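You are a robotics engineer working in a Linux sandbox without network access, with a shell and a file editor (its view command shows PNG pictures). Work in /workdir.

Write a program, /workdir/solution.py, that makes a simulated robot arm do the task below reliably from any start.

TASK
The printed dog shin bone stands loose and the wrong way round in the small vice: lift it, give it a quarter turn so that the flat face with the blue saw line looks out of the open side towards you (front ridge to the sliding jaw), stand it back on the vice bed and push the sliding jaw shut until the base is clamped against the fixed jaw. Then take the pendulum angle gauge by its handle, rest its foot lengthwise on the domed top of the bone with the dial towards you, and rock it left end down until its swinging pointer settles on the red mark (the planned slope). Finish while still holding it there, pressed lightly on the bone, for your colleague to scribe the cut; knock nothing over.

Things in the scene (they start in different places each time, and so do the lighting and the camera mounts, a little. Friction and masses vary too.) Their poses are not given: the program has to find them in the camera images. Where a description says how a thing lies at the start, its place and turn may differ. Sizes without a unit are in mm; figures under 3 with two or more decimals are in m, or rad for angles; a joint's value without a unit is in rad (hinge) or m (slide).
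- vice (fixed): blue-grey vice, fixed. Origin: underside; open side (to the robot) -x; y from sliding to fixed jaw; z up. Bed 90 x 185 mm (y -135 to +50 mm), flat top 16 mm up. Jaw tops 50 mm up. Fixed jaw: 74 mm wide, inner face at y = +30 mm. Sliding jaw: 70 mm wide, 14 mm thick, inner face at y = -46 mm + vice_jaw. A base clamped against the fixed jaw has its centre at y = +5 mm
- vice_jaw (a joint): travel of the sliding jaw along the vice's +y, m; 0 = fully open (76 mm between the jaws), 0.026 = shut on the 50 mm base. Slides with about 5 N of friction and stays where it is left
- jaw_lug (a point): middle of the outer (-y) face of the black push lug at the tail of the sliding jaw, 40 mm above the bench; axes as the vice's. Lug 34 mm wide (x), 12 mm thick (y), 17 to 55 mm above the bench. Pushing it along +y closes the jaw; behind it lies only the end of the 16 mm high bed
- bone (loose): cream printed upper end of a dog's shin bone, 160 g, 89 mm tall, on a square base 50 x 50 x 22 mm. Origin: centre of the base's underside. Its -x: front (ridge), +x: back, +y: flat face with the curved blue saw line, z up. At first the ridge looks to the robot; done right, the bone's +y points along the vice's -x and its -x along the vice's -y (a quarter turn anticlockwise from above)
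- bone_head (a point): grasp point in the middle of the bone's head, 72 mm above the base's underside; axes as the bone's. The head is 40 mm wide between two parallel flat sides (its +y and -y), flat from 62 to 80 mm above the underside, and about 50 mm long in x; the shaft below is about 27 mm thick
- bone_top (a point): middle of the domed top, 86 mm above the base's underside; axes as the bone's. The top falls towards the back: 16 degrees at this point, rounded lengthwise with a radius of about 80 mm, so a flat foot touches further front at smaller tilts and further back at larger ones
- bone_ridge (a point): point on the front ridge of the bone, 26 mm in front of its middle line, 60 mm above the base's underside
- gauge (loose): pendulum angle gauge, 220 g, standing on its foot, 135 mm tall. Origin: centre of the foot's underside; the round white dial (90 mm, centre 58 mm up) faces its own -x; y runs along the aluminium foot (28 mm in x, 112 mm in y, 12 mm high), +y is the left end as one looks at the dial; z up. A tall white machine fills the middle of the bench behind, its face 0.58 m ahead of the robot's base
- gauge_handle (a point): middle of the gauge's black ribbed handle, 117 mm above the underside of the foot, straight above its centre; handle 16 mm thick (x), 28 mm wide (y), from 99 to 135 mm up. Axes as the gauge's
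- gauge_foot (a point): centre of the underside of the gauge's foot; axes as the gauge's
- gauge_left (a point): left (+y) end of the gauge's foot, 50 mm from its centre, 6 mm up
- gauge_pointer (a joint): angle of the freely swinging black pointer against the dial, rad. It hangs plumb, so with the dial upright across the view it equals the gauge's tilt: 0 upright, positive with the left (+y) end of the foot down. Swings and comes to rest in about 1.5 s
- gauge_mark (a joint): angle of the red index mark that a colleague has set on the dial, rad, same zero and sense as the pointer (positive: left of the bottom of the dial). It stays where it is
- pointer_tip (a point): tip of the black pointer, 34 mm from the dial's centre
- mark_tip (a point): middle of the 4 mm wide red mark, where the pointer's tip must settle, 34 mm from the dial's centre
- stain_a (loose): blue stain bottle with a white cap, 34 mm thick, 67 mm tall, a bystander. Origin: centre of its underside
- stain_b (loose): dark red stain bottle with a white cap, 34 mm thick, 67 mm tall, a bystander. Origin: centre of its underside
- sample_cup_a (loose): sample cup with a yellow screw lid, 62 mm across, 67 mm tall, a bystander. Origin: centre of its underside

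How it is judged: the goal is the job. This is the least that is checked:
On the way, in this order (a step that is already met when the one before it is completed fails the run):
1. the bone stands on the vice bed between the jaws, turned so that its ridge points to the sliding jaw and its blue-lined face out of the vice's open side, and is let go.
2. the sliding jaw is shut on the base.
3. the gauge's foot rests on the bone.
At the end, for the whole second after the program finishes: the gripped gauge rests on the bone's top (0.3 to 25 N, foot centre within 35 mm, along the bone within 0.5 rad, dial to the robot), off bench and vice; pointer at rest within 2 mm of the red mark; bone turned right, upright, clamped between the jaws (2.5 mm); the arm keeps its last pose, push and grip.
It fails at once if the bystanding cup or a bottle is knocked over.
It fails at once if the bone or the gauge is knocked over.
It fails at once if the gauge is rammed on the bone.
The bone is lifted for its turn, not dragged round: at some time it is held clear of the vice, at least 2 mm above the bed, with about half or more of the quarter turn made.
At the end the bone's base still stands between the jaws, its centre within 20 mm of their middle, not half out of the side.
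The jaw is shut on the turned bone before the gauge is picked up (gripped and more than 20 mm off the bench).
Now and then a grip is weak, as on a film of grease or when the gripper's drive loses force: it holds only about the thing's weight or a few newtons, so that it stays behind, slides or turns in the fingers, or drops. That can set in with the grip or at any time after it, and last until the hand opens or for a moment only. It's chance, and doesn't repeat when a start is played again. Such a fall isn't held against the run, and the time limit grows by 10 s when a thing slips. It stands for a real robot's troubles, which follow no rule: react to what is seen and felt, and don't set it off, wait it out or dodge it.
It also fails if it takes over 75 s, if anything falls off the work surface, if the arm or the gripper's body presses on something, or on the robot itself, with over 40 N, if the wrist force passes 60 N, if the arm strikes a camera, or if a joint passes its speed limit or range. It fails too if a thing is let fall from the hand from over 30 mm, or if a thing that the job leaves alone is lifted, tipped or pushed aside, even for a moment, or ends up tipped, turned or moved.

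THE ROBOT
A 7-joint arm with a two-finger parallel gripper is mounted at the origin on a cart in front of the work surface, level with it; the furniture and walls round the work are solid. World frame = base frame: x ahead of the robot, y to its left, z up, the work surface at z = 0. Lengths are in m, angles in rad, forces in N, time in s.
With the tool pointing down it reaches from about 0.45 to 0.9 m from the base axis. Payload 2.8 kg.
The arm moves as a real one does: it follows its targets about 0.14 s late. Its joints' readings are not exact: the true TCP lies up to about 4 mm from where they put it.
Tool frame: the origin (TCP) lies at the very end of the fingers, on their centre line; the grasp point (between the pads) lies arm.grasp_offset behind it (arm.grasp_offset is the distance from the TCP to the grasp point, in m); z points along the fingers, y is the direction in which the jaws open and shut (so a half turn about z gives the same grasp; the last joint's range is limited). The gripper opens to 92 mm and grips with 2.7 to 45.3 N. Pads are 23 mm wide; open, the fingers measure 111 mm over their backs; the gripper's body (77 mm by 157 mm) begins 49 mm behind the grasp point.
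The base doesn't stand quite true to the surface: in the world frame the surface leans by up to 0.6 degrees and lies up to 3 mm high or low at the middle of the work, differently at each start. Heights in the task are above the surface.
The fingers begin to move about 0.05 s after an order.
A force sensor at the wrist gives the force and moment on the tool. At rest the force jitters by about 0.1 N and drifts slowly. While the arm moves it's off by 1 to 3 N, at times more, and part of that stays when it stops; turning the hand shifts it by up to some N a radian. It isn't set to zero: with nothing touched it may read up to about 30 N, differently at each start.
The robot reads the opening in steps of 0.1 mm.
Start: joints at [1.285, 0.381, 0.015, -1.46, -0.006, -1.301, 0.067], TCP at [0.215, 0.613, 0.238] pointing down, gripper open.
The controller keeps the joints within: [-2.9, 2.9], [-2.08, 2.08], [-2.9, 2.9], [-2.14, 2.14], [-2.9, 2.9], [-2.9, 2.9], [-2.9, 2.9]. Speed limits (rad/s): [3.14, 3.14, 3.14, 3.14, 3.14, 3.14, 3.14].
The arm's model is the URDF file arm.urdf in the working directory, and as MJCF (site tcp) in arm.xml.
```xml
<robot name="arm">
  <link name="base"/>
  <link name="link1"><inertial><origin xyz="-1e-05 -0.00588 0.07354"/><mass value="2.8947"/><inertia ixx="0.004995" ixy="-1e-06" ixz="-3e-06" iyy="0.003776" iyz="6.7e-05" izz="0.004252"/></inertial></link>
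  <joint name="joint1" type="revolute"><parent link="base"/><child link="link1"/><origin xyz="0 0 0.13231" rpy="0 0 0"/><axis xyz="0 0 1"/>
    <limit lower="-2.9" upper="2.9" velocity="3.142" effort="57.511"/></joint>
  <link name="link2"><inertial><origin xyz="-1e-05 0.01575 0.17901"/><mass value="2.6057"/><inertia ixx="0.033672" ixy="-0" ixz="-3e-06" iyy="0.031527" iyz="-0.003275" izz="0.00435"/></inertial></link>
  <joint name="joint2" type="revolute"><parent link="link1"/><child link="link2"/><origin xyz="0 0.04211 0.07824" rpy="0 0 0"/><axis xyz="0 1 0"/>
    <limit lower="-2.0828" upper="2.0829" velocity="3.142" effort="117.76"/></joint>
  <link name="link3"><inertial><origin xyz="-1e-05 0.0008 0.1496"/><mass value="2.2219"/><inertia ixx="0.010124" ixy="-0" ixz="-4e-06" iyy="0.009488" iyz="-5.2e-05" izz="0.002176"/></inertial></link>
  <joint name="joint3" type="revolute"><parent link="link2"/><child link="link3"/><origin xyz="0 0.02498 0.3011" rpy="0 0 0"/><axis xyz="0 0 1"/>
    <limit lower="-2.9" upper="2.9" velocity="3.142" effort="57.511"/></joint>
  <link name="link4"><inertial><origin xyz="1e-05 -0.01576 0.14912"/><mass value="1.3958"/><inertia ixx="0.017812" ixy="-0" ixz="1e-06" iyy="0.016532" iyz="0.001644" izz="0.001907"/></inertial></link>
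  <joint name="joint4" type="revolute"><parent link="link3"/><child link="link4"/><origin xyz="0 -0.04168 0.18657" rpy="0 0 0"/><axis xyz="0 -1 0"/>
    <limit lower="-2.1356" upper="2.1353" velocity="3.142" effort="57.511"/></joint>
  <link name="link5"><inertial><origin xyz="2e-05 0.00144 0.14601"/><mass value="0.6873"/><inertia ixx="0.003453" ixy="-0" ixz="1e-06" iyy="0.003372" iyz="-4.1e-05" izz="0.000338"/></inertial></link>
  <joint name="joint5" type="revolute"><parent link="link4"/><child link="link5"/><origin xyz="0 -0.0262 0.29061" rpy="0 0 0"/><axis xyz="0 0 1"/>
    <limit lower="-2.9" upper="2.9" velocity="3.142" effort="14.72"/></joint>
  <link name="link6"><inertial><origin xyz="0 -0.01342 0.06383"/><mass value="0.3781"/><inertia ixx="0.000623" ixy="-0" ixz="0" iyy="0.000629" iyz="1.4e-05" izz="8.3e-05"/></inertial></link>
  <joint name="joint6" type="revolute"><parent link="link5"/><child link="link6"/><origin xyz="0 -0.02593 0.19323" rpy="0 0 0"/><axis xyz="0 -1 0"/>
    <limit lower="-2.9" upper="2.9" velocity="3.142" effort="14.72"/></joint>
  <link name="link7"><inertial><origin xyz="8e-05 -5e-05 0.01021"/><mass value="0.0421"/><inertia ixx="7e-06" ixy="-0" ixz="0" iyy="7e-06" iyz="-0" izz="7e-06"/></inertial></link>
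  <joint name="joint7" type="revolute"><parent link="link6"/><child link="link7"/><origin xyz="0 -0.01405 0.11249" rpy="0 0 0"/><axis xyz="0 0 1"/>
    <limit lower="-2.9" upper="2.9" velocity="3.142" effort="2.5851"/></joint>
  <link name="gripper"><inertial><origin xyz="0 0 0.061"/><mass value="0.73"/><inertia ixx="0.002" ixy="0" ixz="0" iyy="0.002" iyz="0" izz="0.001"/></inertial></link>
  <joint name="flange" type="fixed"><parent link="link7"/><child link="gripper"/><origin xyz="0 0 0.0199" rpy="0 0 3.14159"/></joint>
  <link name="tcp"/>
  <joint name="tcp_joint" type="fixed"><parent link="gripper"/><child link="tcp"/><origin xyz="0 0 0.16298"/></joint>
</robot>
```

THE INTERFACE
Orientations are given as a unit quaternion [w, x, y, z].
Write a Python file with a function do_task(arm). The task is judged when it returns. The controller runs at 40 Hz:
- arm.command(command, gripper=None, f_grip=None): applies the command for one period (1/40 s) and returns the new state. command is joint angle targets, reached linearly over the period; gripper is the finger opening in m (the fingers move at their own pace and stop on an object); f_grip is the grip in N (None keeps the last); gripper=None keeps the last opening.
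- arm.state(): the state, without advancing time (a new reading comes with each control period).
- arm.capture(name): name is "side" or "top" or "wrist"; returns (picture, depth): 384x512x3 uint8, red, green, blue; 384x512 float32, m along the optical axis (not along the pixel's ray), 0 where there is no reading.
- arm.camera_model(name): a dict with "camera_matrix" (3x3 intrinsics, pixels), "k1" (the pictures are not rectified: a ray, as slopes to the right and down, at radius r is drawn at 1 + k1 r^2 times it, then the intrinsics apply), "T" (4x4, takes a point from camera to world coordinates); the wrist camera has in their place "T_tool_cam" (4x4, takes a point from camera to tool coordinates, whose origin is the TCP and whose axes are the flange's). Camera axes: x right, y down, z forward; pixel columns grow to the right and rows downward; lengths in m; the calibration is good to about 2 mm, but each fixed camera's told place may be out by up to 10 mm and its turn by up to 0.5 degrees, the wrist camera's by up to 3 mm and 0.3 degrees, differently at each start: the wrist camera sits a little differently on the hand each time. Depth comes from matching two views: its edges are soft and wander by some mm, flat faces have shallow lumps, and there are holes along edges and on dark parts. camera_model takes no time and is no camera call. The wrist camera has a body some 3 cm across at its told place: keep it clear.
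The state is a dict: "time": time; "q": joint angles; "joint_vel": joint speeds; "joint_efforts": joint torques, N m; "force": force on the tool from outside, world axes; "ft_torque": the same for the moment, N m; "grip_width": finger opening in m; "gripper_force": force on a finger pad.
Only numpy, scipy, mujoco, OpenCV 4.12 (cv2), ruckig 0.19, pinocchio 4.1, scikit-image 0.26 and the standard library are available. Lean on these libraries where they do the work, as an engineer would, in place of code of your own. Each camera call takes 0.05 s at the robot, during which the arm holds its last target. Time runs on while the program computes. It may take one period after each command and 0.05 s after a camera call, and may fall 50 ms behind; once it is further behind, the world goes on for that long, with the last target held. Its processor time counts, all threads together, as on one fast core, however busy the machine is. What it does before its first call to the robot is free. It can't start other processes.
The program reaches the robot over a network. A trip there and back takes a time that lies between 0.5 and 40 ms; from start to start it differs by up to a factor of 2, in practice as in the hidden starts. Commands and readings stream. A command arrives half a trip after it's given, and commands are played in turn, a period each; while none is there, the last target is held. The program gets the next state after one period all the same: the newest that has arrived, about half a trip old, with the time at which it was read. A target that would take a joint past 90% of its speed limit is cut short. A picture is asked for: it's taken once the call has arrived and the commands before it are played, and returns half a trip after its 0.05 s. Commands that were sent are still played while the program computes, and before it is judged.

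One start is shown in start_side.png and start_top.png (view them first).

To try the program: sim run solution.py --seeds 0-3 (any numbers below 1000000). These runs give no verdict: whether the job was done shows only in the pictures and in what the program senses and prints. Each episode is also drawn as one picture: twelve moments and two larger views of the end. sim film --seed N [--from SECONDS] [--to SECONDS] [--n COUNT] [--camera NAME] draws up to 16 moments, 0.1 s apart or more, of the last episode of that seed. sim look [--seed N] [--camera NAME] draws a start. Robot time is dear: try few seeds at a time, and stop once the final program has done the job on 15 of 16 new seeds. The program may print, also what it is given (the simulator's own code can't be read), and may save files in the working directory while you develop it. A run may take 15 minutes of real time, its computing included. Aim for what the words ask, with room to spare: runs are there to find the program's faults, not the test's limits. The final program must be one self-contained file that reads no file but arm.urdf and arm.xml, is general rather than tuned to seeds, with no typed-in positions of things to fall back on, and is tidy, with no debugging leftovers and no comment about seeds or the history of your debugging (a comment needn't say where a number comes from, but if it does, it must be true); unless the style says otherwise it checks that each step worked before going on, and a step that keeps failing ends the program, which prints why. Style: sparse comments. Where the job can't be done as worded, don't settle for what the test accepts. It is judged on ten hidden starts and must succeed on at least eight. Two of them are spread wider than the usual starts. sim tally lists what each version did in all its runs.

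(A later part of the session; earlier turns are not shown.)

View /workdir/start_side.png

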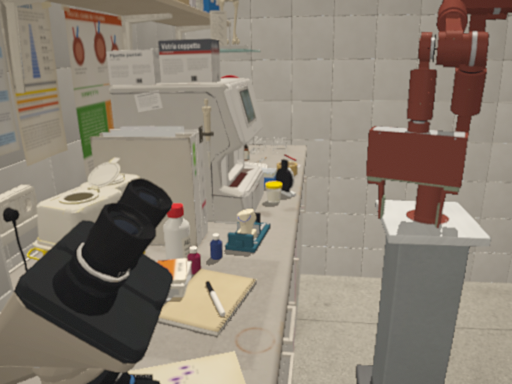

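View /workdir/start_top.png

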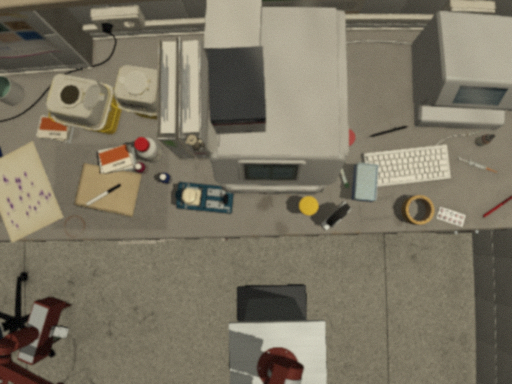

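```bash
cd /workdir && wc -l solution.py && cat -n solution.py | sed -n 1,480p
```

```bash
cd /workdir && cat -n solution.py | sed -n 480,1000p
```

View /workdir/pics/part_2_7.png

```text
1011 solution.py
     1	"""Turn the shin bone in the vice, clamp it, and hold the angle gauge on it at the marked slope.
     2	
     3	Poses are 4x4 matrices in metres; shape models are signed distances in millimetres.
     4	"""
     5	from contextlib import suppress
     6	from itertools import chain, product
     7	
     8	import cv2
     9	import mujoco
    10	import numpy as np
    11	import ruckig
    12	from scipy.optimize import approx_fprime, least_squares
    13	from scipy.spatial import cKDTree
    14	from scipy.spatial.transform import Rotation
    15	
    16	DT = 1 / 40
    17	GRIP = 40.0
    18	FULL_OPEN = 0.092
    19	MACHINE_FACE = 0.58
    20	ROOM = 10.0                 # mm wanted between the hand and its surroundings
    21	BED = 0.016
    22	JAW_SHUT = 0.026
    23	LUG_FACE = -0.131           # vice y of the lug's outer face with the jaw fully open
    24	FACING = 0.0012             # apparent thickness of a jaw's steel facing
    25	DOME_RADIUS = 0.080
    26	DOME_CENTRE = np.array([-DOME_RADIUS * np.sin(0.279), 0, 0.086 - DOME_RADIUS * np.cos(0.279)])
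    27	PRESS = 6.0
    28	
    29	# The wrist works flipped over, so the camera rides on the robot's side of the hand and faces the
    30	# dial. Joint 5 keeps its value from this posture, which also settles the arm's redundancy.
    31	POSTURE = np.array([1.3, 0.5, -1.2, -1.8, -2.65, 1.1, 0.0])
    32	FREE_JOINTS = [0, 1, 2, 3, 5, 6]
    33	JOINT_RANGE = np.array([2.85, 2.03, 2.85, 2.11, 2.85, 2.85, 2.85])
    34	MODEL = mujoco.MjModel.from_xml_path("arm.xml")
    35	DATA = mujoco.MjData(MODEL)
    36	
    37	
    38	class Failure(Exception):
    39	    """A step did not work."""
    40	
    41	
    42	class Bump(Failure):
    43	    """A move met resistance and was stopped."""
    44	
    45	
    46	# ---------------------------------------------------------------- poses and kinematics
    47	
    48	def frame(x=0.0, y=0.0, z=0.0, yaw=0.0, tilt=0.0, pitch=0.0):
    49	    """Positive tilt leans the z axis towards +y, positive pitch towards -x."""
    50	    T = np.eye(4)
    51	    T[:3, :3] = Rotation.from_euler("ZXY", [yaw, -tilt, -pitch]).as_matrix()
    52	    T[:3, 3] = x, y, z
    53	    return T
    54	
    55	
    56	def hand(*args, **kwargs):
    57	    """As frame(), for the tool pointing down with its camera on the -x side."""
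    58	    return frame(*args, **kwargs) @ np.diag([-1.0, 1.0, -1.0, 1.0])
    59	
    60	
    61	def shifted(T, offset):
    62	    T = T.copy()
    63	    T[:3, 3] += offset
    64	    return T
    65	
    66	
    67	def inverse(T):
    68	    return np.linalg.inv(T)
    69	
    70	
    71	def apply(T, points):
    72	    return points @ T[:3, :3].T + T[:3, 3]
    73	
    74	
    75	def local(T, points):
    76	    """World points in the frame T, in mm."""
    77	    return (points - T[:3, 3]) @ T[:3, :3] * 1000
    78	
    79	
    80	def yaw_of(T):
    81	    return np.arctan2(-T[0, 1], T[1, 1])
    82	
    83	
    84	def lean_of(T):
    85	    return np.arccos(min(T[2, 2], 1.0))
    86	
    87	
    88	def between_pads(held):
    89	    """A gripped thing's pose in the tool frame, centred and squared as the pads force it to be."""
    90	    pitch = np.arctan2(held[0, 2], -held[2, 2])
    91	    return hand(held[0, 3], 0, held[2, 3], pitch=pitch)
    92	
    93	
    94	def turn_between(A, B):
    95	    return cv2.Rodrigues(B[:3, :3] @ A[:3, :3].T)[0].ravel()
    96	
    97	
    98	def between(A, B, s):
    99	    T = shifted(A, s * (B[:3, 3] - A[:3, 3]))
   100	    T[:3, :3] = cv2.Rodrigues(s * turn_between(A, B))[0] @ A[:3, :3]
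   101	    return T
   102	
   103	
   104	def along(poses, spacing):
   105	    yield poses[0]
   106	    for A, B in zip(poses, poses[1:]):
   107	        length = np.linalg.norm(B[:3, 3] - A[:3, 3]) + 0.08 * np.linalg.norm(turn_between(A, B))
   108	        for s in np.linspace(0, 1, int(length / spacing) + 2)[1:]:
   109	            yield between(A, B, s)
   110	
   111	
   112	def forward(q):
   113	    DATA.qpos[:] = q
   114	    mujoco.mj_kinematics(MODEL, DATA)
   115	    T = np.eye(4)
   116	    T[:3, :3] = DATA.site_xmat[0].reshape(3, 3)
   117	    T[:3, 3] = DATA.site_xpos[0]
   118	    return T
   119	
   120	
   121	def solve(T, q):
   122	    """Joint angles near q for the tool pose T, or None if it is out of range."""
   123	    q = q.copy()
   124	    jacobian = np.zeros((6, 7))
   125	    for _ in range(40):
   126	        now = forward(q)
   127	        error = np.r_[T[:3, 3] - now[:3, 3], turn_between(now, T)]
   128	        if np.abs(error).max() < 2e-5:
   129	            return q if np.all(np.abs(q) < JOINT_RANGE) and q[1] > 0.12 else None
   130	        mujoco.mj_comPos(MODEL, DATA)
   131	        mujoco.mj_jacSite(MODEL, DATA, jacobian[:3], jacobian[3:], 0)
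   132	        J = jacobian[:, FREE_JOINTS]
   133	        change = J.T @ np.linalg.solve(J @ J.T + 1e-6 * np.eye(6), error)
   134	        q[FREE_JOINTS] += change * min(1.0, 0.3 / np.abs(change).max())
   135	    return None
   136	
   137	
   138	def progress(speed, acceleration):
   139	    """Jerk-limited samples of a path parameter from 0 to 1, one per control period."""
   140	    request, trajectory = ruckig.InputParameter(1), ruckig.Trajectory(1)
   141	    request.current_position, request.target_position = [0.0], [1.0]
   142	    request.max_velocity, request.max_acceleration = [speed], [acceleration]
   143	    request.max_jerk = [8 * acceleration]
   144	    ruckig.Ruckig(1).calculate(request, trajectory)
   145	    times = np.linspace(0, trajectory.duration, int(trajectory.duration / DT) + 2)[1:]
   146	    return [trajectory.at_time(t)[0][0] for t in times]
   147	
   148	
   149	# ---------------------------------------------------------------- shapes
   150	
   151	def corner(*sides):
   152	    """Signed distance to the meeting of mutually square half-spaces."""
   153	    outside = np.sqrt(sum(np.maximum(side, 0) ** 2 for side in sides))
   154	    return outside + np.minimum(np.maximum.reduce(sides), 0)
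   155	
   156	
   157	def boxes(p, extents):
   158	    """Signed distance to a union of boxes, each (x0, x1, y0, y1, z0, z1)."""
   159	    x, y, z = p.T
   160	    return np.minimum.reduce([
   161	        corner(np.maximum(x0 - x, x - x1), np.maximum(y0 - y, y - y1), np.maximum(z0 - z, z - z1))
   162	        for x0, x1, y0, y1, z0, z1 in extents])
   163	
   164	
   165	def vice_shape(p, jaw):
   166	    """The vice together with the bench under it."""
   167	    fixed = [(-45, 45, -135, 50, -5, 16), (-37, 37, 30, 44, 0, 50)]
   168	    sliding = [(-35, 35, -60, -46, 0, 50), (-17, 17, -131, -119, 17, 55),
   169	               (-8, 8, -120, -55, 0, 31), (-31, 31, -119, -55, 0, 21.4)]
   170	    return np.minimum.reduce([boxes(p, fixed), boxes(p - [0, jaw, 0], sliding), p[:, 2]])
   171	
   172	
   173	def bone_shape(p):
   174	    x, y, z = p[:, 0], np.abs(p[:, 1]), p[:, 2]
   175	    dome = np.hypot(x - 1000 * DOME_CENTRE[0], z - 1000 * DOME_CENTRE[2]) - 1000 * DOME_RADIUS
   176	    head = np.maximum.reduce([dome, y - 20, np.hypot(x + 2, y) - 22, 58 - z])
   177	    ridge = np.maximum.reduce([(0.87 * y - x + 0.47 * (z - 70) - 32) / 1.33, x, dome, 55 - z, y - 18])
   178	    shaft = np.maximum.reduce([(1.17 * y - x - 21) / 1.54, y - 13.3, x - 12, z - 60, -z])
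   179	    return np.minimum.reduce([boxes(p, [(-25, 25, -25, 25, 0, 22)]), head, ridge, shaft])
   180	
   181	
   182	def gauge_shape(p):
   183	    x, radius = p[:, 0], np.hypot(p[:, 1], p[:, 2] - 58)
   184	    case = np.maximum(corner(np.abs(x) - 12.6, radius - 45.3), -corner(x + 9, radius - 40.2))
   185	    return np.minimum(case, boxes(p, [(-14, 14, -56, 56, 0, 12), (-8, 8, -14, 14, 90, 135)]))
   186	
   187	
   188	def finger_shape(p, width):
   189	    inner = 500 * width
   190	    p = np.c_[p[:, 0], np.abs(p[:, 1]) - inner, p[:, 2]]
   191	    return boxes(p, [(-9.5, 9.5, 0, 9.5, -41, 0), (-9.5, 9.5, 3, 9.5, -68, 0)])
   192	
   193	
   194	# The hand without its fingers: body, rear bracket, camera, wrist tube and wrist housing.
   195	BODY = ((-20, 20, -79, 79, -162, -68), (-55, 0, -14, 14, -90, -70), (-48, 0, -14, 14, -70, -61),
   196	        (20, 96, -20, 14, -165, -127), (-21, 21, -21, 21, -270, -160), (-28, 28, -20, 90, -325, -262))
   197	
   198	
   199	def fit(shape, points, guess, upright=True, extra=(), count=900):
   200	    """Fit a shape to points. Returns the pose, extra parameters and share of points on it."""
   201	    if len(points) < 100:
   202	        return guess, extra, 0.0
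   203	    points = points[::len(points) // count + 1]
   204	    size = 4 if upright else 6
   205	
   206	    def pose(v):
   207	        T = shifted(guess, v[:3] / 1000)
   208	        turn = np.array([0, 0, v[3]]) if upright else v[3:6]
   209	        T[:3, :3] = cv2.Rodrigues(turn / 50)[0] @ guess[:3, :3]
   210	        return T
   211	
   212	    def distances(v):
   213	        return shape(local(pose(v), points), *v[size:])
   214	
   215	    v = np.r_[np.zeros(size), extra]
   216	    for scale in (4.0, 1.0):
   217	        result = least_squares(distances, v, loss="cauchy", f_scale=scale, x_scale=3.0, ftol=1e-3,
   218	                               max_nfev=20)
   219	        v = result.x
   220	    return pose(v), v[size:], np.mean(np.abs(result.fun) < 2.0)
   221	
   222	
   223	# ---------------------------------------------------------------- seeing
   224	
   225	class Camera:
   226	    def __init__(self, arm, name):
   227	        model = arm.camera_model(name)
   228	        self.name = name
   229	        self.matrix = np.array(model["camera_matrix"])
   230	        self.distortion = np.array([model["k1"], 0, 0, 0])
   231	        self.mount = np.array(model["T_tool_cam" if name == "wrist" else "T"])
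   232	        pixels = np.mgrid[:512, :384].T.astype(float)
   233	        slopes = cv2.undistortPoints(pixels.reshape(-1, 1, 2), self.matrix, self.distortion)
   234	        self.rays = np.dstack([slopes.reshape(384, 512, 2), np.ones((384, 512))])
   235	
   236	
   237	class View:
   238	    """A picture, and its trustworthy depth pixels as world points."""
   239	
   240	    def __init__(self, camera, picture, depth, tool=None, width=None):
   241	        self.camera, self.picture, self.tool = camera, picture, tool
   242	        self.pose = camera.mount if tool is None else tool @ camera.mount
   243	        near, far = cv2.erode(depth, None), cv2.dilate(depth, None)
   244	        sound = (near > 0) & (far - near < 0.04 * depth)
   245	        if tool is not None:
   246	            sound[1::2, ::2] = sound[::2, 1::2] = False
   247	            sound &= depth > 0.085
   248	        points = apply(self.pose, camera.rays[sound] * depth[sound, None])
   249	        keep = (points[:, 2] > -0.03) & (points[:, 2] < 0.48) & (np.abs(points[:, 1]) < 0.6)
   250	        keep &= (points[:, 0] > 0.35) & (points[:, 0] < 0.76)
   251	        if tool is not None:
   252	            close = np.flatnonzero(depth[sound] < 0.19)
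   253	            p = local(tool, points[close])
   254	            keep[close[(finger_shape(p, width) < 4) | (boxes(p, BODY) < 8)]] = False
   255	        self.points = points[keep]
   256	
   257	    def pixels(self, points):
   258	        seen = apply(inverse(self.pose), points)
   259	        return cv2.projectPoints(seen, np.zeros(3), np.zeros(3), self.camera.matrix,
   260	                                 self.camera.distortion)[0][:, 0].astype(np.float32)
   261	
   262	    def inside(self, T, extent):
   263	        p = local(T, self.points)
   264	        return self.points[np.all((p > extent[::2]) & (p < extent[1::2]), axis=1)]
   265	
   266	    def heights(self):
   267	        """Heights of the points above the plane of the bench."""
   268	        basis, z = np.c_[self.points[:, :2], np.ones(len(self.points))], self.points[:, 2]
   269	        height = z - np.median(z[z < 0.025])
   270	        for band in (0.008, 0.004):
   271	            bench = np.abs(height) < band
   272	            height = z - basis @ np.linalg.lstsq(basis[bench], z[bench], rcond=None)[0]
   273	        return height
   274	
   275	
   276	def thinned(points, cell):
   277	    cells = np.floor(points / cell).astype(np.int64) @ [1, 1 << 12, 1 << 24]
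   278	    return points[np.unique(cells, return_index=True)[1]]
   279	
   280	
   281	def spot(view, shape, extent, peak, what, near=None):
   282	    """Rough pose of an upright thing, by matching its relief to the heights seen.
   283	
   284	    The extent (x0, x1, y0, y1) frames the relief; the peak is its height over its origin.
   285	    """
   286	    cell = 0.004
   287	    height = 1000 * view.heights()
   288	    origin = view.points[:, :2].min(axis=0) - 0.2
   289	    cells = np.round((view.points[:, :2] - origin) / cell).astype(int)
   290	    relief = np.full(cells.max(axis=0) + 50, np.nan, np.float32)
   291	    np.fmax.at(relief, tuple(cells.T), height)
   292	    places = np.argwhere(cv2.dilate(np.uint8(np.abs(relief - peak) < 18), None))
   293	    places = places[origin[0] + cell * places[:, 0] < MACHINE_FACE + 0.08]
   294	    if near is not None:
   295	        places = places[np.linalg.norm(origin + cell * places - near[:2, 3], axis=1) < 0.09]
   296	    if not len(places):
   297	        raise Failure(f"cannot see the {what} standing")
   298	
   299	    step = np.sqrt((extent[1] - extent[0]) * (extent[3] - extent[2]) / 250)
   300	    columns = np.mgrid[extent[0]:extent[1]:step, extent[2]:extent[3]:step, 0:140:2.0]
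   301	    solid = shape(columns.reshape(3, -1).T).reshape(columns.shape[1:]) <= 0
   302	    expected = np.float32((columns[2] * solid).max(axis=2).ravel())
   303	    outline = columns[..., 0].reshape(3, -1).T / 1000
   304	    best_cost = 0.62
   305	    best = None
   306	    for yaw in np.arange(-0.91, 0.92, 0.07):
   307	        offsets = np.round(apply(frame(yaw=yaw), outline)[:, :2] / cell).astype(int)
   308	        stride = [relief.shape[1], 1]
   309	        seen = relief.ravel()[(places @ stride)[:, None] + offsets @ stride]
   310	        cost = np.nan_to_num(np.minimum(np.abs(seen - expected) / 20, 1), nan=0.6).mean(axis=1)
   311	        if cost.min() < best_cost:
   312	            best_cost, best = cost.min(), frame(*(origin + cell * places[cost.argmin()]), yaw=yaw)
   313	    if best_cost > 0.47: print("  spot", what, round(float(best_cost), 2))
   314	    if best is None:
   315	        raise Failure(f"cannot see the {what} standing")
   316	    best[2, 3] = np.median(view.points[:, 2] - height / 1000)
   317	    return best
   318	
   319	
   320	def spot_vice(view, near=None):
   321	    def loaded(p):
   322	        return np.minimum(vice_shape(p, 9), bone_shape(p - [0, -3, 16]))
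   323	    return spot(view, loaded, (-58, 58, -148, 62), 100, "vice", near)
   324	
   325	
   326	def spot_gauge(view, near=None):
   327	    return spot(view, gauge_shape, (-21, 23, -62, 64), 130, "gauge", near)
   328	
   329	
   330	def fit_vice(view, guess, jaw):
   331	    points = view.inside(guess, (-58, 58, -148, 60, -15, 62))
   332	    x, y, z = local(guess, points).T
   333	    bone = (y > -47 + 1000 * jaw) & (y < 31) & (z > 20) & (np.abs(x) < 30)
   334	    points = points[~bone & (x < 35)]
   335	    vice, (jaw,), share = fit(vice_shape, points, guess, extra=[1000 * jaw], count=2500)
   336	    if share < 0.7:
   337	        raise Failure("cannot make out the vice")
   338	    return vice, jaw / 1000
   339	
   340	
   341	def sharpen_jaws(view, vice, jaw):
   342	    """Depth edges wander, so take the jaws' places from their steel facings in the picture."""
   343	    faces = []
   344	    for middle, inward in ((-0.053 + jaw, 1), (0.037, -1)):
   345	        ys = middle + inward * np.arange(-0.002, 0.013, 0.0002)
   346	        grid = np.array([(x, y, 0.05) for x in np.arange(-0.024, -0.012, 0.001) for y in ys])
   347	        pixels = view.pixels(apply(vice, grid)).reshape(-1, len(ys), 2)
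   348	        strip = cv2.remap(view.picture.astype(np.float32), pixels, None, cv2.INTER_LINEAR).mean(axis=0)
   349	        greyness = strip[:, 0] / strip[:, 2]
   350	        greyness = greyness[10:] / np.median(greyness[:20])
   351	        if greyness.max() < 1.15:
   352	            return vice, jaw
   353	        steel = np.argmax(greyness > min(1.3, (1 + greyness.max()) / 2))
   354	        faces.append(ys[10 + steel] + inward * FACING)
   355	    return vice @ frame(y=faces[1] - 0.030), 0.076 - (faces[1] - faces[0])
   356	
   357	
   358	def bone_points(view, vice, jaw, near):
   359	    points = view.inside(near, (-38, 38, -38, 38, -10, 110))
   360	    p = local(vice, points)
   361	    return points[(vice_shape(p, 1000 * jaw) > 3) & (p[:, 0] < 26)]
   362	
   363	
   364	def find_bone(view, vice, jaw, yaw):
   365	    """The bone's pose at or by the vice; the given yaw is tried first."""
   366	    head = view.inside(vice, (-130, 20, -50, 45, 74, 150))
   367	    if len(head) < 100:
   368	        raise Failure("cannot see the bone standing")
   369	    middle = frame(*np.median(head[:, :2], axis=0), np.percentile(head[:, 2], 95) - 0.088)
   370	    points = bone_points(view, vice, jaw, middle)
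   371	    best, best_share = None, 0.0
   372	    for turn in np.radians([0, -45, -90, 45, 90, -135, 135, 180]):
   373	        bone, _, share = fit(bone_shape, points, middle @ frame(yaw=yaw + turn), upright=False)
   374	        if share > best_share:
   375	            best, best_share = bone, share
   376	        if share > 0.88:
   377	            break
   378	    if best_share < 0.7:
   379	        raise Failure("cannot make out the bone")
   380	    return best
   381	
   382	
   383	def fit_gauge(view, gauge, upright):
   384	    for extent in ((-26, 12, -60, 60, 4, 145), (-19, 9, -58, 58, 4, 140)):
   385	        points = view.inside(gauge, extent)
   386	        gauge, _, share = fit(gauge_shape, points, gauge, upright, count=1500)
   387	    return gauge if share > 0.75 and len(points) > 1000 else None
   388	
   389	
   390	def read_dial(view, gauge):
   391	    """Angles of the pointer and the red mark, by matching a drawing of them to the picture."""
   392	    eye = inverse(gauge) @ view.pose
   393	    outline = np.array(list(product((-0.008, -0.018), (-0.032, 0.032), (0.008, 0.07))))
   394	    pixels = np.clip(view.pixels(apply(gauge, outline)), 0, [511, 383])
   395	    left, top, width, height = cv2.boundingRect(pixels.astype(np.int32))
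   396	    window = np.s_[top:top + height, left:left + width]
   397	    rays = cv2.resize(view.camera.rays[window], None, fx=2, fy=2) @ eye[:3, :3].T
   398	    origin = 1000 * eye[:3, 3]
   399	    slope_y, slope_z = (np.float32(rays[..., i] / rays[..., 0]) for i in (1, 2))
   400	
   401	    def plane(x, shift_y, angle):
   402	        """Pixels' places on a plane parallel to the dial: along and across a hand at this angle."""
   403	        y = slope_y * float(x - origin[0]) + float(origin[1] - shift_y)
   404	        down = slope_z * float(origin[0] - x) + float(58 - origin[2])
   405	        sin, cos = float(np.sin(angle)), float(np.cos(angle))
   406	        return y * sin + down * cos, y * cos - down * sin
   407	
   408	    def cover(distance):
   409	        return np.clip(0.5 - distance / 1.2, 0, 1)
   410	
   411	    def blurred(image):
   412	        return cv2.GaussianBlur(cv2.resize(image, (width, height), interpolation=cv2.INTER_AREA),
   413	                                (5, 5), 0.8)
   414	
   415	    picture = view.picture[window].astype(np.float32)
   416	    radius = cv2.resize(np.hypot(*plane(-9, 0, 0)), (width, height))
   417	    face = radius < 29
   418	    if face.sum() < 200:
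   419	        raise Failure("the dial is out of sight")
   420	    white = np.median(picture[face], axis=0)
   421	    red, green, _ = (picture / white).transpose(2, 0, 1)
   422	    paper = cv2.morphologyEx(cv2.blur(red, (3, 3)), cv2.MORPH_CLOSE, np.ones((3, 25)))
   423	    darkness = 1 - red / np.maximum(paper, 0.1)
   424	    redness = (red - green) / np.maximum(red, 0.7)
   425	
   426	    def mismatch(v):
   427	        shift_x, shift_y, pointer, mark = v
   428	        dark, paint = 0, 0
   429	        for depth in (-0.7, 0.7):
   430	            r, t = plane(-11.3 + depth + shift_x, shift_y, pointer / 34)
   431	            dark = np.maximum(dark, cover(np.minimum.reduce([
   432	                np.hypot(r, t) - 4.5, np.hypot(r - 20, t) - 5.2,
   433	                np.maximum(np.abs(t) - 1.6 + r / 40, np.abs(r - 18) - 18)])))
   434	            r, t = plane(-14.3 + depth + shift_x, shift_y, mark / 34)
   435	            paint = np.maximum(paint, cover(np.hypot(r - 41, t) - 4.6))
   436	        r, t = plane(-10.3 + shift_x, shift_y, mark / 34)
   437	        paint = np.maximum(paint, cover(np.maximum(np.abs(t) - 2, np.abs(r - 34) - 6)) * (1 - dark))
   438	        pairs = (blurred(dark)[face], darkness[face]), (blurred(paint).ravel(), redness.ravel())
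   439	        return np.concatenate([drawn * (drawn @ real) / (drawn @ drawn + 1e-6) - real
   440	                               for drawn, real in pairs])
   441	
   442	    reddest = cv2.resize(plane(-12, 0, 0)[1], (width, height))[redness > 0.6 * redness.max()]
   443	    if redness.max() < 0.25:
   444	        raise Failure("cannot see the red mark")
   445	    mark = 34 * np.arcsin(np.clip(np.median(reddest) / 39, -1, 1))
   446	    start = min(([0, 0, pointer, mark] for pointer in range(-10, 25, 5)),
   447	                key=lambda v: np.sum(mismatch(v) ** 2))
   448	    result = least_squares(mismatch, start, lambda v: approx_fprime(v, mismatch, 0.05),
   449	                           loss="soft_l1", f_scale=0.2, x_scale=1.0, ftol=1e-4, max_nfev=20)
   450	    if np.sum(result.fun ** 2) > 0.4 * (np.sum(darkness[face] ** 2) + np.sum(redness ** 2)):
   451	        raise Failure("cannot read the dial")
   452	    return result.x[2:] / 34
   453	
   454	
   455	def aligned(points, reference):
   456	    """A fixed camera's points, moved so that they lie on the wrist camera's."""
   457	    tree = cKDTree(reference)
   458	    sample = points[(points[:, 2] > 0.03) & (tree.query(points, distance_upper_bound=0.02)[0] < 1)]
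   459	    sample = sample[::len(sample) // 1200 + 1]
   460	    shift = np.zeros(3)
   461	    for reach in np.linspace(0.02, 0.005, 25):
   462	        distance, index = tree.query(sample + shift, distance_upper_bound=reach)
   463	        paired = np.isfinite(distance)
   464	        if paired.sum() > 30:
   465	            shift += 1.8 * np.mean(reference[index[paired]] - sample[paired] - shift, axis=0)
   466	    return points + shift
   467	
   468	
   469	# ---------------------------------------------------------------- the arm
   470	
   471	class Robot:
   472	    def __init__(self, arm, cameras):
   473	        self.arm, self.cameras = arm, cameras
   474	        self.state = arm.state()
   475	        self.q = np.array(self.state["q"])
   476	        self.target = forward(self.q)
   477	        self.opening = FULL_OPEN
   478	        self.held_width = None
   479	
   480	    @property
```

```text
   480	    @property
   481	    def tool(self):
   482	        return forward(self.state["q"])
   483	
   484	    @property
   485	    def force(self):
   486	        return np.array(self.state["force"])
   487	
   488	    @property
   489	    def holding(self):
   490	        return self.held_width is not None
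   491	
   492	    @property
   493	    def grip_is_weak(self):
   494	        return self.state["gripper_force"] < 0.7 * GRIP
   495	
   496	    def tick(self):
   497	        self.state = self.arm.command(self.q, gripper=self.opening, f_grip=GRIP)
   498	        if self.holding and self.state["grip_width"] < self.held_width - 0.008:
   499	            self.held_width = None
   500	            raise Failure("it fell from the fingers")
   501	
   502	    def aim(self, T):
   503	        q = solve(T, self.q)
   504	        if q is None:
   505	            raise Failure("a pose is out of reach")
   506	        self.q, self.target = q, T
   507	        self.tick()
   508	
   509	    def wait(self, seconds):
   510	        """Hold still, and return the mean force."""
   511	        forces = []
   512	        for _ in range(round(seconds / DT)):
   513	            self.tick()
   514	            forces.append(self.force)
   515	        return np.mean(forces, axis=0)
   516	
   517	    def settle(self):
   518	        for _ in range(20):
   519	            self.tick()
   520	            if np.abs(self.state["q"] - self.q).max() < 0.002:
   521	                return
   522	
   523	    def swing(self, T):
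   524	        """Joint-space move into the working posture, through free space."""
   525	        start, goal = self.q, solve(T, POSTURE)
   526	        if goal is None:
   527	            raise Failure("the first viewpoint is out of reach")
   528	        span = np.abs(goal - start).max()
   529	        for s in progress(2.2 / span, 5.0 / span):
   530	            self.q = start + s * (goal - start)
   531	            self.tick()
   532	        self.target = T
   533	
   534	    def joint_path(self, poses):
   535	        path = [self.q]
   536	        for T in poses:
   537	            path.append(solve(T, path[-1]))
   538	            if path[-1] is None:
   539	                return None
   540	        return np.array(path)
   541	
   542	    def move(self, *poses, speed=0.3, limit=18.0):
   543	        """Straight moves that stop and back off when the hand bumps into something."""
   544	        for goal in poses:
   545	            start, free = self.target, self.force
   546	            path = self.joint_path(between(start, goal, s) for s in np.linspace(0.1, 1, 10))
   547	            if path is None:
   548	                raise Failure("a move is out of reach")
   549	            seconds = max(np.linalg.norm(goal[:3, 3] - start[:3, 3]) / speed,
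   550	                          np.linalg.norm(turn_between(start, goal)) / 1.6,
   551	                          10 * np.abs(np.diff(path, axis=0)).max() / 2.0, 1e-3)
   552	            trail = [self.tool]
   553	            for s in progress(1 / seconds, 3 / seconds):
   554	                self.aim(between(start, goal, s))
   555	                trail.append(self.tool)
   556	                if np.linalg.norm(self.force - free) > limit:
   557	                    for T in trail[:-8:-1]:
   558	                        self.aim(T)
   559	                    raise Bump("the hand bumped into something")
   560	
   561	    def feel(self, direction, distance, limit, speed, free):
   562	        """Creep along a direction until the force against it reaches the limit."""
   563	        start = self.target
   564	        for travel in np.arange(0, distance, speed * DT):
   565	            self.aim(shifted(start, travel * direction))
   566	            if (free - self.force) @ direction > limit:
   567	                return True
   568	        return False
   569	
   570	    def ease(self, direction, preload=0.0):
   571	        """Take back the push along a direction, leaving the hand where it is."""
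   572	        lead = (self.target - self.tool)[:3, 3] @ direction
   573	        start = self.target
   574	        for s in np.linspace(0, 1, int(abs(lead) / 0.002) + 2)[1:]:
   575	            self.aim(shifted(start, s * (preload - lead) * direction))
   576	
   577	    def open(self, width):
   578	        self.held_width, self.opening = None, width
   579	        for _ in range(30):
   580	            if abs(self.state["grip_width"] - width) < 0.003:
   581	                return
   582	            self.tick()
   583	
   584	    def grip(self, width):
   585	        for self.opening in np.arange(self.state["grip_width"], width - 0.004, -0.06 * DT):
   586	            self.tick()
   587	        self.opening = 0.0
   588	        self.wait(0.3)
   589	        for _ in range(20):
   590	            if self.state["grip_width"] < width + 0.003:
   591	                break
   592	            self.tick()
   593	        if abs(self.state["grip_width"] - width) > 0.004:
   594	            raise Failure("the fingers did not close on it squarely")
   595	        self.held_width = self.state["grip_width"]
   596	
   597	    def look(self):
   598	        self.settle()
   599	        picture, depth = self.arm.capture("wrist")
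   600	        self.state = self.arm.state()
   601	        return View(self.cameras["wrist"], picture, depth, self.tool, self.state["grip_width"])
   602	
   603	    def centre_camera(self, depth):
   604	        """Correct the wrist camera's place from its view of the open fingers."""
   605	        camera, width = self.cameras["wrist"], self.state["grip_width"]
   606	        sound = (cv2.erode(depth, None) > 0) & (depth < 0.19)
   607	        p = 1000 * apply(camera.mount, camera.rays[sound] * depth[sound, None])
   608	        p = p[(finger_shape(p, width) < 5) & (p[:, 2] > -58) & (p[:, 2] < -6)][::3]
   609	        shift = least_squares(lambda v: finger_shape(p + v, width), np.zeros(3), loss="cauchy",
   610	                              f_scale=0.7, bounds=(-3.5, 3.5), ftol=1e-4).x
   611	        camera.mount = shifted(camera.mount, shift / 1000)
   612	
   613	
   614	# ---------------------------------------------------------------- the job
   615	
   616	UP = np.array([0.0, 0.0, 1.0])
   617	BACK = np.array([-1.0, 0.0, 0.0])
   618	
   619	
   620	class Job:
   621	    def __init__(self, arm):
   622	        cameras = {name: Camera(arm, name) for name in ("top", "side", "wrist")}
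   623	        self.arm, self.robot = arm, Robot(arm, cameras)
   624	        self.obstacles = np.empty((0, 3))
   625	        self.fixed_views = []
   626	        self.vice = self.bone = self.gauge = None
   627	        self.jaw = JAW_SHUT / 3
   628	        self.held = None            # pose of the gripped thing in the tool frame
   629	        self.grasp = None           # planned pose of the tool in the gripped thing's frame
   630	        self.mark = self.tilt = self.free = None
   631	
   632	    def run(self):
   633	        self.retry("finding the vice and the gauge", self.survey, 3)
   634	        self.robot.swing(hand(0.27, self.vice[1, 3] + 0.15, 0.33, pitch=0.1))
   635	        self.retry("mapping the bench", self.map_bench, 3)
   636	        self.retry("turning the bone", self.turn_bone, 4)
   637	        self.retry("shutting the vice", self.shut_vice, 3)
   638	        self.retry("setting the gauge", self.set_gauge, 4)
   639	
   640	    def retry(self, name, step, tries):
   641	        for _ in range(tries):
   642	            try:
   643	                return step()
   644	            except Failure as failure:
   645	                reason = failure
   646	                print(f"{self.robot.state['time']:.1f} s, {name}: {reason}")
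   647	        raise Failure(f"{name} failed {tries} times: {reason}")
   648	
   649	    # Keeping clear
   650	
   651	    def note(self, points):
   652	        points = thinned(points[(points[:, 2] > 0.04) & (points[:, 0] < 0.72)], 0.006)
   653	        company = cKDTree(points).query(points, k=5)[0][:, -1]
   654	        self.obstacles = thinned(np.vstack([points[company < 0.012], self.obstacles]), 0.006)
   655	
   656	    def clearance(self, poses, fingers, floor):
   657	        """Least distance in mm from the hand to what has been seen; gives up below the floor."""
   658	        least = ROOM
   659	        for T in chain(poses, along(poses, 0.012)):
   660	            p = local(T, self.obstacles[np.abs(self.obstacles[:, 1] - T[1, 3]) < 0.22])
   661	            p = p[(np.abs(p[:, 0] - 20) < 90) & (np.abs(p[:, 1]) < 102) & (p[:, 2] < 15)]
   662	            if len(p):
   663	                least = min(least, boxes(p, BODY + fingers).min())
   664	            if least < floor:
   665	                break
   666	        return least
   667	
   668	    def choose(self, routes, what, fingers=()):
   669	        """The first reachable route with enough room, or else the roomiest."""
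   670	        best, best_room = None, -6.0
   671	        for route in routes:
   672	            room = self.clearance(route, fingers, best_room + 0.5)
   673	            if room >= best_room + 0.5 and self.robot.joint_path(along(route, 0.04)) is not None:
   674	                best, best_room = route, room
   675	                if room > ROOM - 0.5:
   676	                    break
   677	        if best is None:
   678	            raise Failure(f"no room to {what}")
   679	        if best_room < 9.5: print("  room", what, round(best_room, 1), len(best))
   680	        return best
   681	
   682	    def travel(self, goal, opening):
   683	        """Move the empty hand to the goal, high or by the open side of the bench if need be."""
   684	        robot = self.robot
   685	        start = robot.target
   686	        top = max(start[2, 3], goal[2, 3])
   687	        routes = [[start, goal]]
   688	        for back, rise in product((0, 0.03, 0.06, 0.09), (0, 0.03, 0.08)):
   689	            out, into = (shifted(T, back * BACK + (top + rise - T[2, 3]) * UP) for T in (start, goal))
   690	            routes += [[start, out, goal], [start, into, goal], [start, out, into, goal]]
   691	        robot.opening = min(opening, robot.opening)
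   692	        span = 500 * robot.opening + 10
   693	        robot.move(*self.choose(routes, "move", ((-12, 12, -span, span, -68, 0),))[1:])
   694	        robot.open(opening)
   695	
   696	    def look_at(self, thing, height):
   697	        """Take a view of a thing from in front of it."""
   698	        yaw = yaw_of(thing)
   699	        x, y, _ = thing[:3, 3] - 0.05 * np.array([np.cos(yaw), np.sin(yaw), 0])
   700	        x = min(x, MACHINE_FACE - 0.09)
   701	        options = product((0, 0.03, 0.06), (0.12, 0.0), (0, -0.03, 0.02))
   702	        viewpoints = ([hand(x + dx, y, height + dz, yaw, pitch=pitch)] for dz, pitch, dx in options)
   703	        self.travel(self.choose(viewpoints, "look")[0], FULL_OPEN)
   704	        view = self.robot.look()
   705	        self.note(view.points)
   706	        return view
   707	
   708	    # Finding things
   709	
   710	    def survey(self):
   711	        cameras = self.robot.cameras
   712	        self.fixed_views = [View(cameras[name], *self.arm.capture(name)) for name in ("top", "side")]
   713	        self.vice, self.gauge = spot_vice(self.fixed_views[0]), spot_gauge(self.fixed_views[0])
   714	        self.robot.centre_camera(self.arm.capture("wrist")[1])
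   715	
   716	    def map_bench(self):
   717	        self.robot.move(hand(MACHINE_FACE - 0.14, min(self.vice[1, 3], 0.24), 0.34, pitch=0.35))
   718	        view = self.robot.look()
   719	        self.vice, self.jaw = fit_vice(view, spot_vice(view, self.vice), self.jaw)
   720	        seen = thinned(view.points, 0.003)
   721	        self.note(np.vstack([seen] + [aligned(fixed.points, seen) for fixed in self.fixed_views]))
   722	
   723	    def inspect_vice(self, turn):
   724	        view = self.look_at(self.vice, 0.15)
   725	        self.vice, self.jaw = sharpen_jaws(view, *fit_vice(view, self.vice, self.jaw))
   726	        self.bone = find_bone(view, self.vice, self.jaw, yaw_of(self.vice) + turn)
   727	        B = inverse(self.vice) @ self.bone; print("  vice", self.robot.state["time"], self.vice[:3, 3].round(4), round(yaw_of(self.vice), 3), round(self.jaw, 4), "bone", B[:3, 3].round(4), round(yaw_of(B), 3), round(lean_of(B), 3))
   728	
   729	    def bone_is_seated(self):
   730	        bone = inverse(self.vice) @ self.bone
   731	        return (abs(yaw_of(bone) - np.pi / 2) < 0.12 and lean_of(bone) < 0.08
   732	                and abs(bone[0, 3]) < 0.014 and -0.026 < bone[1, 3] < 0.01
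   733	                and abs(bone[2, 3] - BED) < 0.004)
   734	
   735	    # Handling
   736	
   737	    def carry(self, thing, route, width, has_slid):
   738	        """Pick a thing up and take it along a route; put it back if the grip does not hold."""
   739	        robot = self.robot
   740	        approach, pick, raised, *onward = route
   741	        self.travel(approach, width + 0.034)
   742	        robot.move(pick, speed=0.12)
   743	        robot.settle()
   744	        self.grasp = inverse(thing) @ pick
   745	        self.held = inverse(self.grasp)
   746	        try:
   747	            robot.grip(width)
   748	            for pose in (shifted(pick, 0.008 * UP), raised):
   749	                if robot.grip_is_weak:
   750	                    raise Failure("the grip is weak")
   751	                robot.move(pose, speed=0.18)
   752	                if has_slid():
   753	                    raise Failure("it slid in the fingers")
   754	            robot.move(*onward, speed=0.25)
   755	        except Failure:
   756	            if robot.holding and robot.target[2, 3] > raised[2, 3] - 0.002:
   757	                robot.move(raised, speed=0.15)
   758	            if robot.holding and robot.target[2, 3] > pick[2, 3] + 0.002:
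   759	                self.put_down(thing)
   760	            robot.open(width + 0.034)
   761	            raise
   762	
   763	    def update_held(self, view, thing):
   764	        """Note where the gripped thing was seen, and tell whether it has moved in the fingers."""
   765	        before, self.held = self.held, between_pads(inverse(view.tool) @ thing)
   766	        if abs(self.held[2, 3] - before[2, 3]) > 0.002 or np.linalg.norm(turn_between(before, self.held)) > 0.04: print("  held", self.robot.state["time"], ((self.held - before)[:3, 3] * 1000).round(1), turn_between(before, self.held).round(3))
   767	        return (abs(self.held[2, 3] - before[2, 3]) > 0.003
   768	                or np.linalg.norm(turn_between(before, self.held)) > 0.08)
   769	
   770	    def put_down(self, place):
   771	        """Stand the gripped thing at a pose, feeling for the last few millimetres."""
   772	        robot = self.robot
   773	        goal = shifted(place @ inverse(self.held), 0.003 * UP)
   774	        goal[2, 3] = min(goal[2, 3], robot.target[2, 3])
   775	        with suppress(Bump):
   776	            robot.move(goal, speed=0.1, limit=7.0)
   777	        robot.settle()
   778	        robot.feel(-UP, 0.016, 3.0, 0.012, robot.wait(0.1))
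   779	        robot.ease(-UP)
   780	
   781	    def withdraw(self, height):
   782	        """Open the hand and take it up to a height, sideways between the fingers if need be."""
   783	        robot = self.robot
   784	        if robot.holding:
   785	            raise Failure("the thing in the hand could not be put down")
   786	        robot.open(max(robot.opening, 0.065))
   787	        start = robot.target
   788	        rise = self.vice[2, 3] + height - start[2, 3]
   789	        if rise > 0.008:
   790	            sideways = start[:3, 0] * [1, 1, 0]
   791	            goals = (shifted(start, rise * UP + shift * sideways)
   792	                     for shift in (0, 0.025, -0.025, 0.05, -0.05, 0.08, -0.08))
   793	            routes = ([between(start, goal, 0.4), goal] for goal in goals)
   794	            robot.move(self.choose(routes, "withdraw")[1], speed=0.18)
   795	
   796	    # The bone
   797	
   798	    def turn_bone(self):
   799	        robot = self.robot
   800	        if self.bone is None:
   801	            self.withdraw(0.155)
   802	            self.inspect_vice(0.0)
   803	        if self.bone_is_seated():
   804	            return
   805	        if lean_of(self.bone) > 0.7:
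   806	            raise Failure("the bone has fallen over")
   807	        *route, place, _ = self.choose(self.bone_routes(), "turn the bone")
   808	        bone, self.bone = self.bone, None
   809	        self.carry(bone, route, 0.040, self.bone_slid)
   810	        seat = place @ inverse(self.grasp)
   811	        if self.bone_slid():
   812	            robot.move(shifted(seat @ inverse(self.held), (route[-1] - place)[:3, 3]), speed=0.15)
   813	        self.put_down(seat)
   814	        robot.open(0.070)
   815	        self.withdraw(0.122)
   816	        self.inspect_vice(np.pi / 2)
   817	        if not self.bone_is_seated():
   818	            raise Failure("the bone does not stand right")
   819	
   820	    def bone_routes(self):
   821	        """The turn is made above the jaws, and further out in front when the machine is close."""
   822	        outward, leftward = -self.vice[:3, 0], self.vice[:3, 1]
   823	        y = max((self.jaw - 0.016) / 2, -0.001)
   824	        for front, inset, pitch, height in product((0, 0.015, 0.03, 0.045, 0.06, 0.085), (0, 0.007),
   825	                                                   (0, -0.07, 0.1, -0.14), (0.070, 0.075)):
   826	            grasp = frame(-0.002, 0, height) @ hand(pitch=pitch) @ frame(z=self.arm.grasp_offset)
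   827	            pick = self.bone @ grasp
   828	            place = self.vice @ frame(-inset, y, BED, np.pi / 2) @ grasp
   829	            above = shifted(place, front * outward + 0.044 * UP)
   830	            raised = shifted(pick, front * outward)
   831	            raised[2, 3] = max(above[2, 3] + 0.03 * lean_of(self.bone), pick[2, 3] + 0.012)
   832	            approach = self.bone @ shifted(grasp, [-min(front, 0.05), 0, 0.045])
   833	            away = shifted(place, min(front, 0.05) * leftward + 0.045 * UP)
   834	            yield [approach, pick, raised, above, place, away]
   835	
   836	    def bone_slid(self):
   837	        view = self.robot.look()
   838	        guess = view.tool @ self.held
   839	        points = bone_points(view, self.vice, self.jaw, guess)
   840	        bone, _, share = fit(bone_shape, points, guess, upright=False)
   841	        if share < 0.6:
   842	            return True
   843	        return self.update_held(view, bone)
   844	
   845	    # The vice
   846	
   847	    def shut_vice(self):
   848	        robot = self.robot
   849	        over, behind, _ = self.choose(self.lug_routes(), "push the jaw", ((-10, 10, -23, 23, -68, -22),))
   850	        push = self.vice[:3, 1]
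   851	        self.travel(over, 0.027)
   852	        robot.move(behind, speed=0.1)
   853	        robot.settle()
   854	        firm = robot.feel(push, JAW_SHUT - self.jaw + 0.04, 18.0, 0.025, robot.wait(0.1))
   855	        robot.wait(0.15)
   856	        robot.ease(push, -0.006)
   857	        robot.wait(0.15)
   858	        robot.move(shifted(robot.target, (over - behind)[:3, 3]), speed=0.15)
   859	        self.jaw = JAW_SHUT
   860	        self.inspect_vice(np.pi / 2)
   861	        if not self.bone_is_seated():
   862	            raise Failure("the bone has shifted")
   863	        if not firm or self.jaw < JAW_SHUT - 0.0018:
   864	            raise Failure("the jaw is not shut")
   865	
   866	    def lug_routes(self):
   867	        """One finger pushes the lug while the other rides in front of it. If the machine hems the
   868	        lug in, the leading finger pushes on the near end of the jaw instead."""
   869	        spots = [(x, LUG_FACE + 0.0085, z) for z in (0.041, 0.046) for x in (0, -0.007, -0.013)]
   870	        spots += [(-0.029, -0.088, z) for z in (0.036, 0.041)]
   871	        for (x, y, z), tilt, pitch in product(spots, (-0.14, -0.05, -0.25), (0, 0.1, 0.18, 0.24, 0.3)):
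   872	            behind = self.vice @ hand(x, y + self.jaw, z, 0, tilt, pitch)
   873	            yield [shifted(behind, (0.073 - z) * UP - 0.02 * pitch * self.vice[:3, 0]), behind,
   874	                   shifted(behind, (JAW_SHUT - self.jaw + 0.008) * self.vice[:3, 1])]
   875	
   876	    # The gauge
   877	
   878	    def set_gauge(self):
   879	        robot = self.robot
   880	        try:
   881	            if robot.holding:
   882	                robot.move(shifted(robot.target, 0.008 * UP), speed=0.05)
   883	            else:
   884	                self.fetch_gauge()
   885	            self.rest_gauge()
   886	            self.rock_to_mark()
   887	        except Failure:
   888	            if self.held is not None:
   889	                last = robot.tool @ self.held
   890	                self.gauge = frame(*last[:2, 3], yaw=yaw_of(last))
   891	            raise
   892	
   893	    def on_dome(self, tilt, lift=0.0):
   894	        """The gauge rolled to a tilt on the dome, so that at the mark it touches with its middle."""
   895	        pivot = frame(*apply(self.bone, DOME_CENTRE), yaw_of(self.vice), tilt)
   896	        return pivot @ frame(0, DOME_RADIUS * (self.mark - tilt), DOME_RADIUS + lift)
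   897	
   898	    def gauge_routes(self):
   899	        hover, final = self.on_dome(0, 0.015), self.on_dome(self.mark + 0.03)
   900	        for front, pitch in product((0, 0.015, 0.03, 0.045, 0.06), (0.24, 0.18, 0.3, 0.12, 0.06, 0)):
   901	            grasp = frame(z=0.1185) @ hand(pitch=pitch) @ frame(z=self.arm.grasp_offset)
   902	            approach = self.gauge @ shifted(grasp, [-0.01 - front / 2, 0, 0.044])
   903	            raised = shifted(self.gauge, front * BACK)
   904	            raised[2, 3] = hover[2, 3]
   905	            across = [shifted(hover, front * BACK)] if front else []
   906	            yield [approach] + [T @ grasp for T in (self.gauge, raised, *across, hover, final)]
   907	
   908	    def look_at_gauge(self):
   909	        """A view of the gripped gauge, and its pose there."""
   910	        view = self.robot.look()
   911	        for pitch, slide in product((0, 0.15, -0.15, 0.3, -0.3), (0, -0.008, 0.008, -0.016, 0.02)):
   912	            guess = view.tool @ self.held @ frame(z=0.12, pitch=pitch) @ frame(z=slide - 0.12)
   913	            gauge = fit_gauge(view, guess, upright=False)
   914	            if gauge is not None:
   915	                return view, gauge
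   916	        raise Failure("cannot make out the gauge in the fingers")
   917	
   918	    def gauge_slid(self):
   919	        return self.update_held(*self.look_at_gauge())
   920	
   921	    def fetch_gauge(self):
   922	        self.held = None
   923	        self.withdraw(0.15)
   924	        view = self.look_at(self.gauge, 0.18)
   925	        self.gauge = spot_gauge(view, self.gauge)
   926	        gauge = fit_gauge(view, self.gauge, upright=True)
   927	        if gauge is None:
   928	            raise Failure("cannot make out the gauge standing")
   929	        self.gauge, self.mark = gauge, read_dial(view, gauge)[1]
   930	        print("  gauge", self.robot.state["time"], gauge[:3, 3].round(4), round(yaw_of(gauge), 3), np.degrees(self.mark).round(2))
   931	        self.carry(gauge, self.choose(self.gauge_routes(), "take the gauge")[:-1], 0.028, self.gauge_slid)
   932	
   933	    def rest_gauge(self):
   934	        robot = self.robot
   935	        slid = self.gauge_slid()
   936	        robot.move(self.on_dome(0, min(0.004, self.lift())) @ inverse(self.held), speed=0.04, limit=7.0)
   937	        robot.settle()
   938	        self.free, self.tilt = robot.wait(0.15), 0.0
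   939	        if not robot.feel(-UP, 0.035, 2.0, 0.009, self.free):
   940	            raise Failure("the gauge's foot did not meet the bone")
   941	        robot.ease(-UP, 0.0005)
   942	        print("  touch", robot.state["time"], round(self.lift() * 1000, 1))
   943	        if self.gauge_slid() or slid:
   944	            self.grip_afresh()
   945	
   946	    def lift(self):
   947	        """Height of the plane of the gauge's foot above the dome, going by the joint readings."""
   948	        gauge = self.robot.tool @ self.held
   949	        return (gauge[:3, 3] - apply(self.bone, DOME_CENTRE)) @ gauge[:3, 2] - DOME_RADIUS
   950	
   951	    def roll(self, tilt, press, dwell):
   952	        """Roll the gauge to a tilt under a light press. Stops early if the grip gives way."""
   953	        robot = self.robot
   954	        start, span = self.tilt, max(abs(tilt - self.tilt), 1e-3)
   955	        floor = self.lift() - 0.004
   956	        robot.move(self.on_dome(start, self.lift()) @ inverse(self.held), speed=0.02)
   957	        for s in progress(0.14 / span, 0.3 / span) + [1.0] * round(dwell / DT):
   958	            self.tilt = start + s * (tilt - start)
   959	            # The servos integrate, so the force holds when the target is where the hand already is.
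   960	            lead = np.clip(2e-4 * ((robot.force - self.free)[2] - press), -0.001, 0.002)
   961	            robot.aim(self.on_dome(self.tilt, self.lift() + lead) @ inverse(self.held))
   962	            if press == PRESS and (robot.grip_is_weak or self.lift() < floor):
   963	                return False
   964	        return True
   965	
   966	    def grip_afresh(self):
   967	        """Let the bone carry the gauge, caged by the loosened fingers, and take a new grip."""
   968	        robot = self.robot
   969	        print(f"{robot.state['time']:.1f} s: the gauge slid in the fingers; gripping it again")
   970	        self.gauge_slid()
   971	        self.roll(0.12, 2.5, 0.3)
   972	        self.gauge_slid()
   973	        gauge = robot.tool @ self.held
   974	        robot.open(0.037)
   975	        robot.move(gauge @ self.grasp, speed=0.04)
   976	        robot.settle()
   977	        self.held = inverse(self.grasp)
   978	        robot.grip(0.028)
   979	        self.gauge_slid()
   980	
   981	    def rock_to_mark(self):
   982	        robot = self.robot
   983	        tilt = self.mark
   984	        for attempt in range(6):
   985	            if not self.roll(tilt, PRESS, 0.9):
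   986	                self.grip_afresh()
   987	                continue
   988	            robot.wait(0.4)
   989	            errors, pushes = [], []
   990	            for _ in range(2):
   991	                view, gauge = self.look_at_gauge()
   992	                pointer, mark = read_dial(view, gauge)
   993	                errors.append(mark - pointer)
   994	                pushes.append((robot.wait(0.1) - self.free)[2])
   995	                print("  dial", robot.state["time"], np.degrees([tilt, pointer, mark]).round(2), round(pushes[-1], 1), round(self.lift() * 1000, 1))
   996	            if robot.grip_is_weak or self.update_held(view, gauge):
   997	                self.grip_afresh()
   998	            elif (max(np.abs(errors)) < 0.015 + 0.004 * attempt and np.ptp(errors) < 0.01
   999	                  and 3.5 < pushes[1] < 11 and np.ptp(pushes) < 1):
  1000	                return
```

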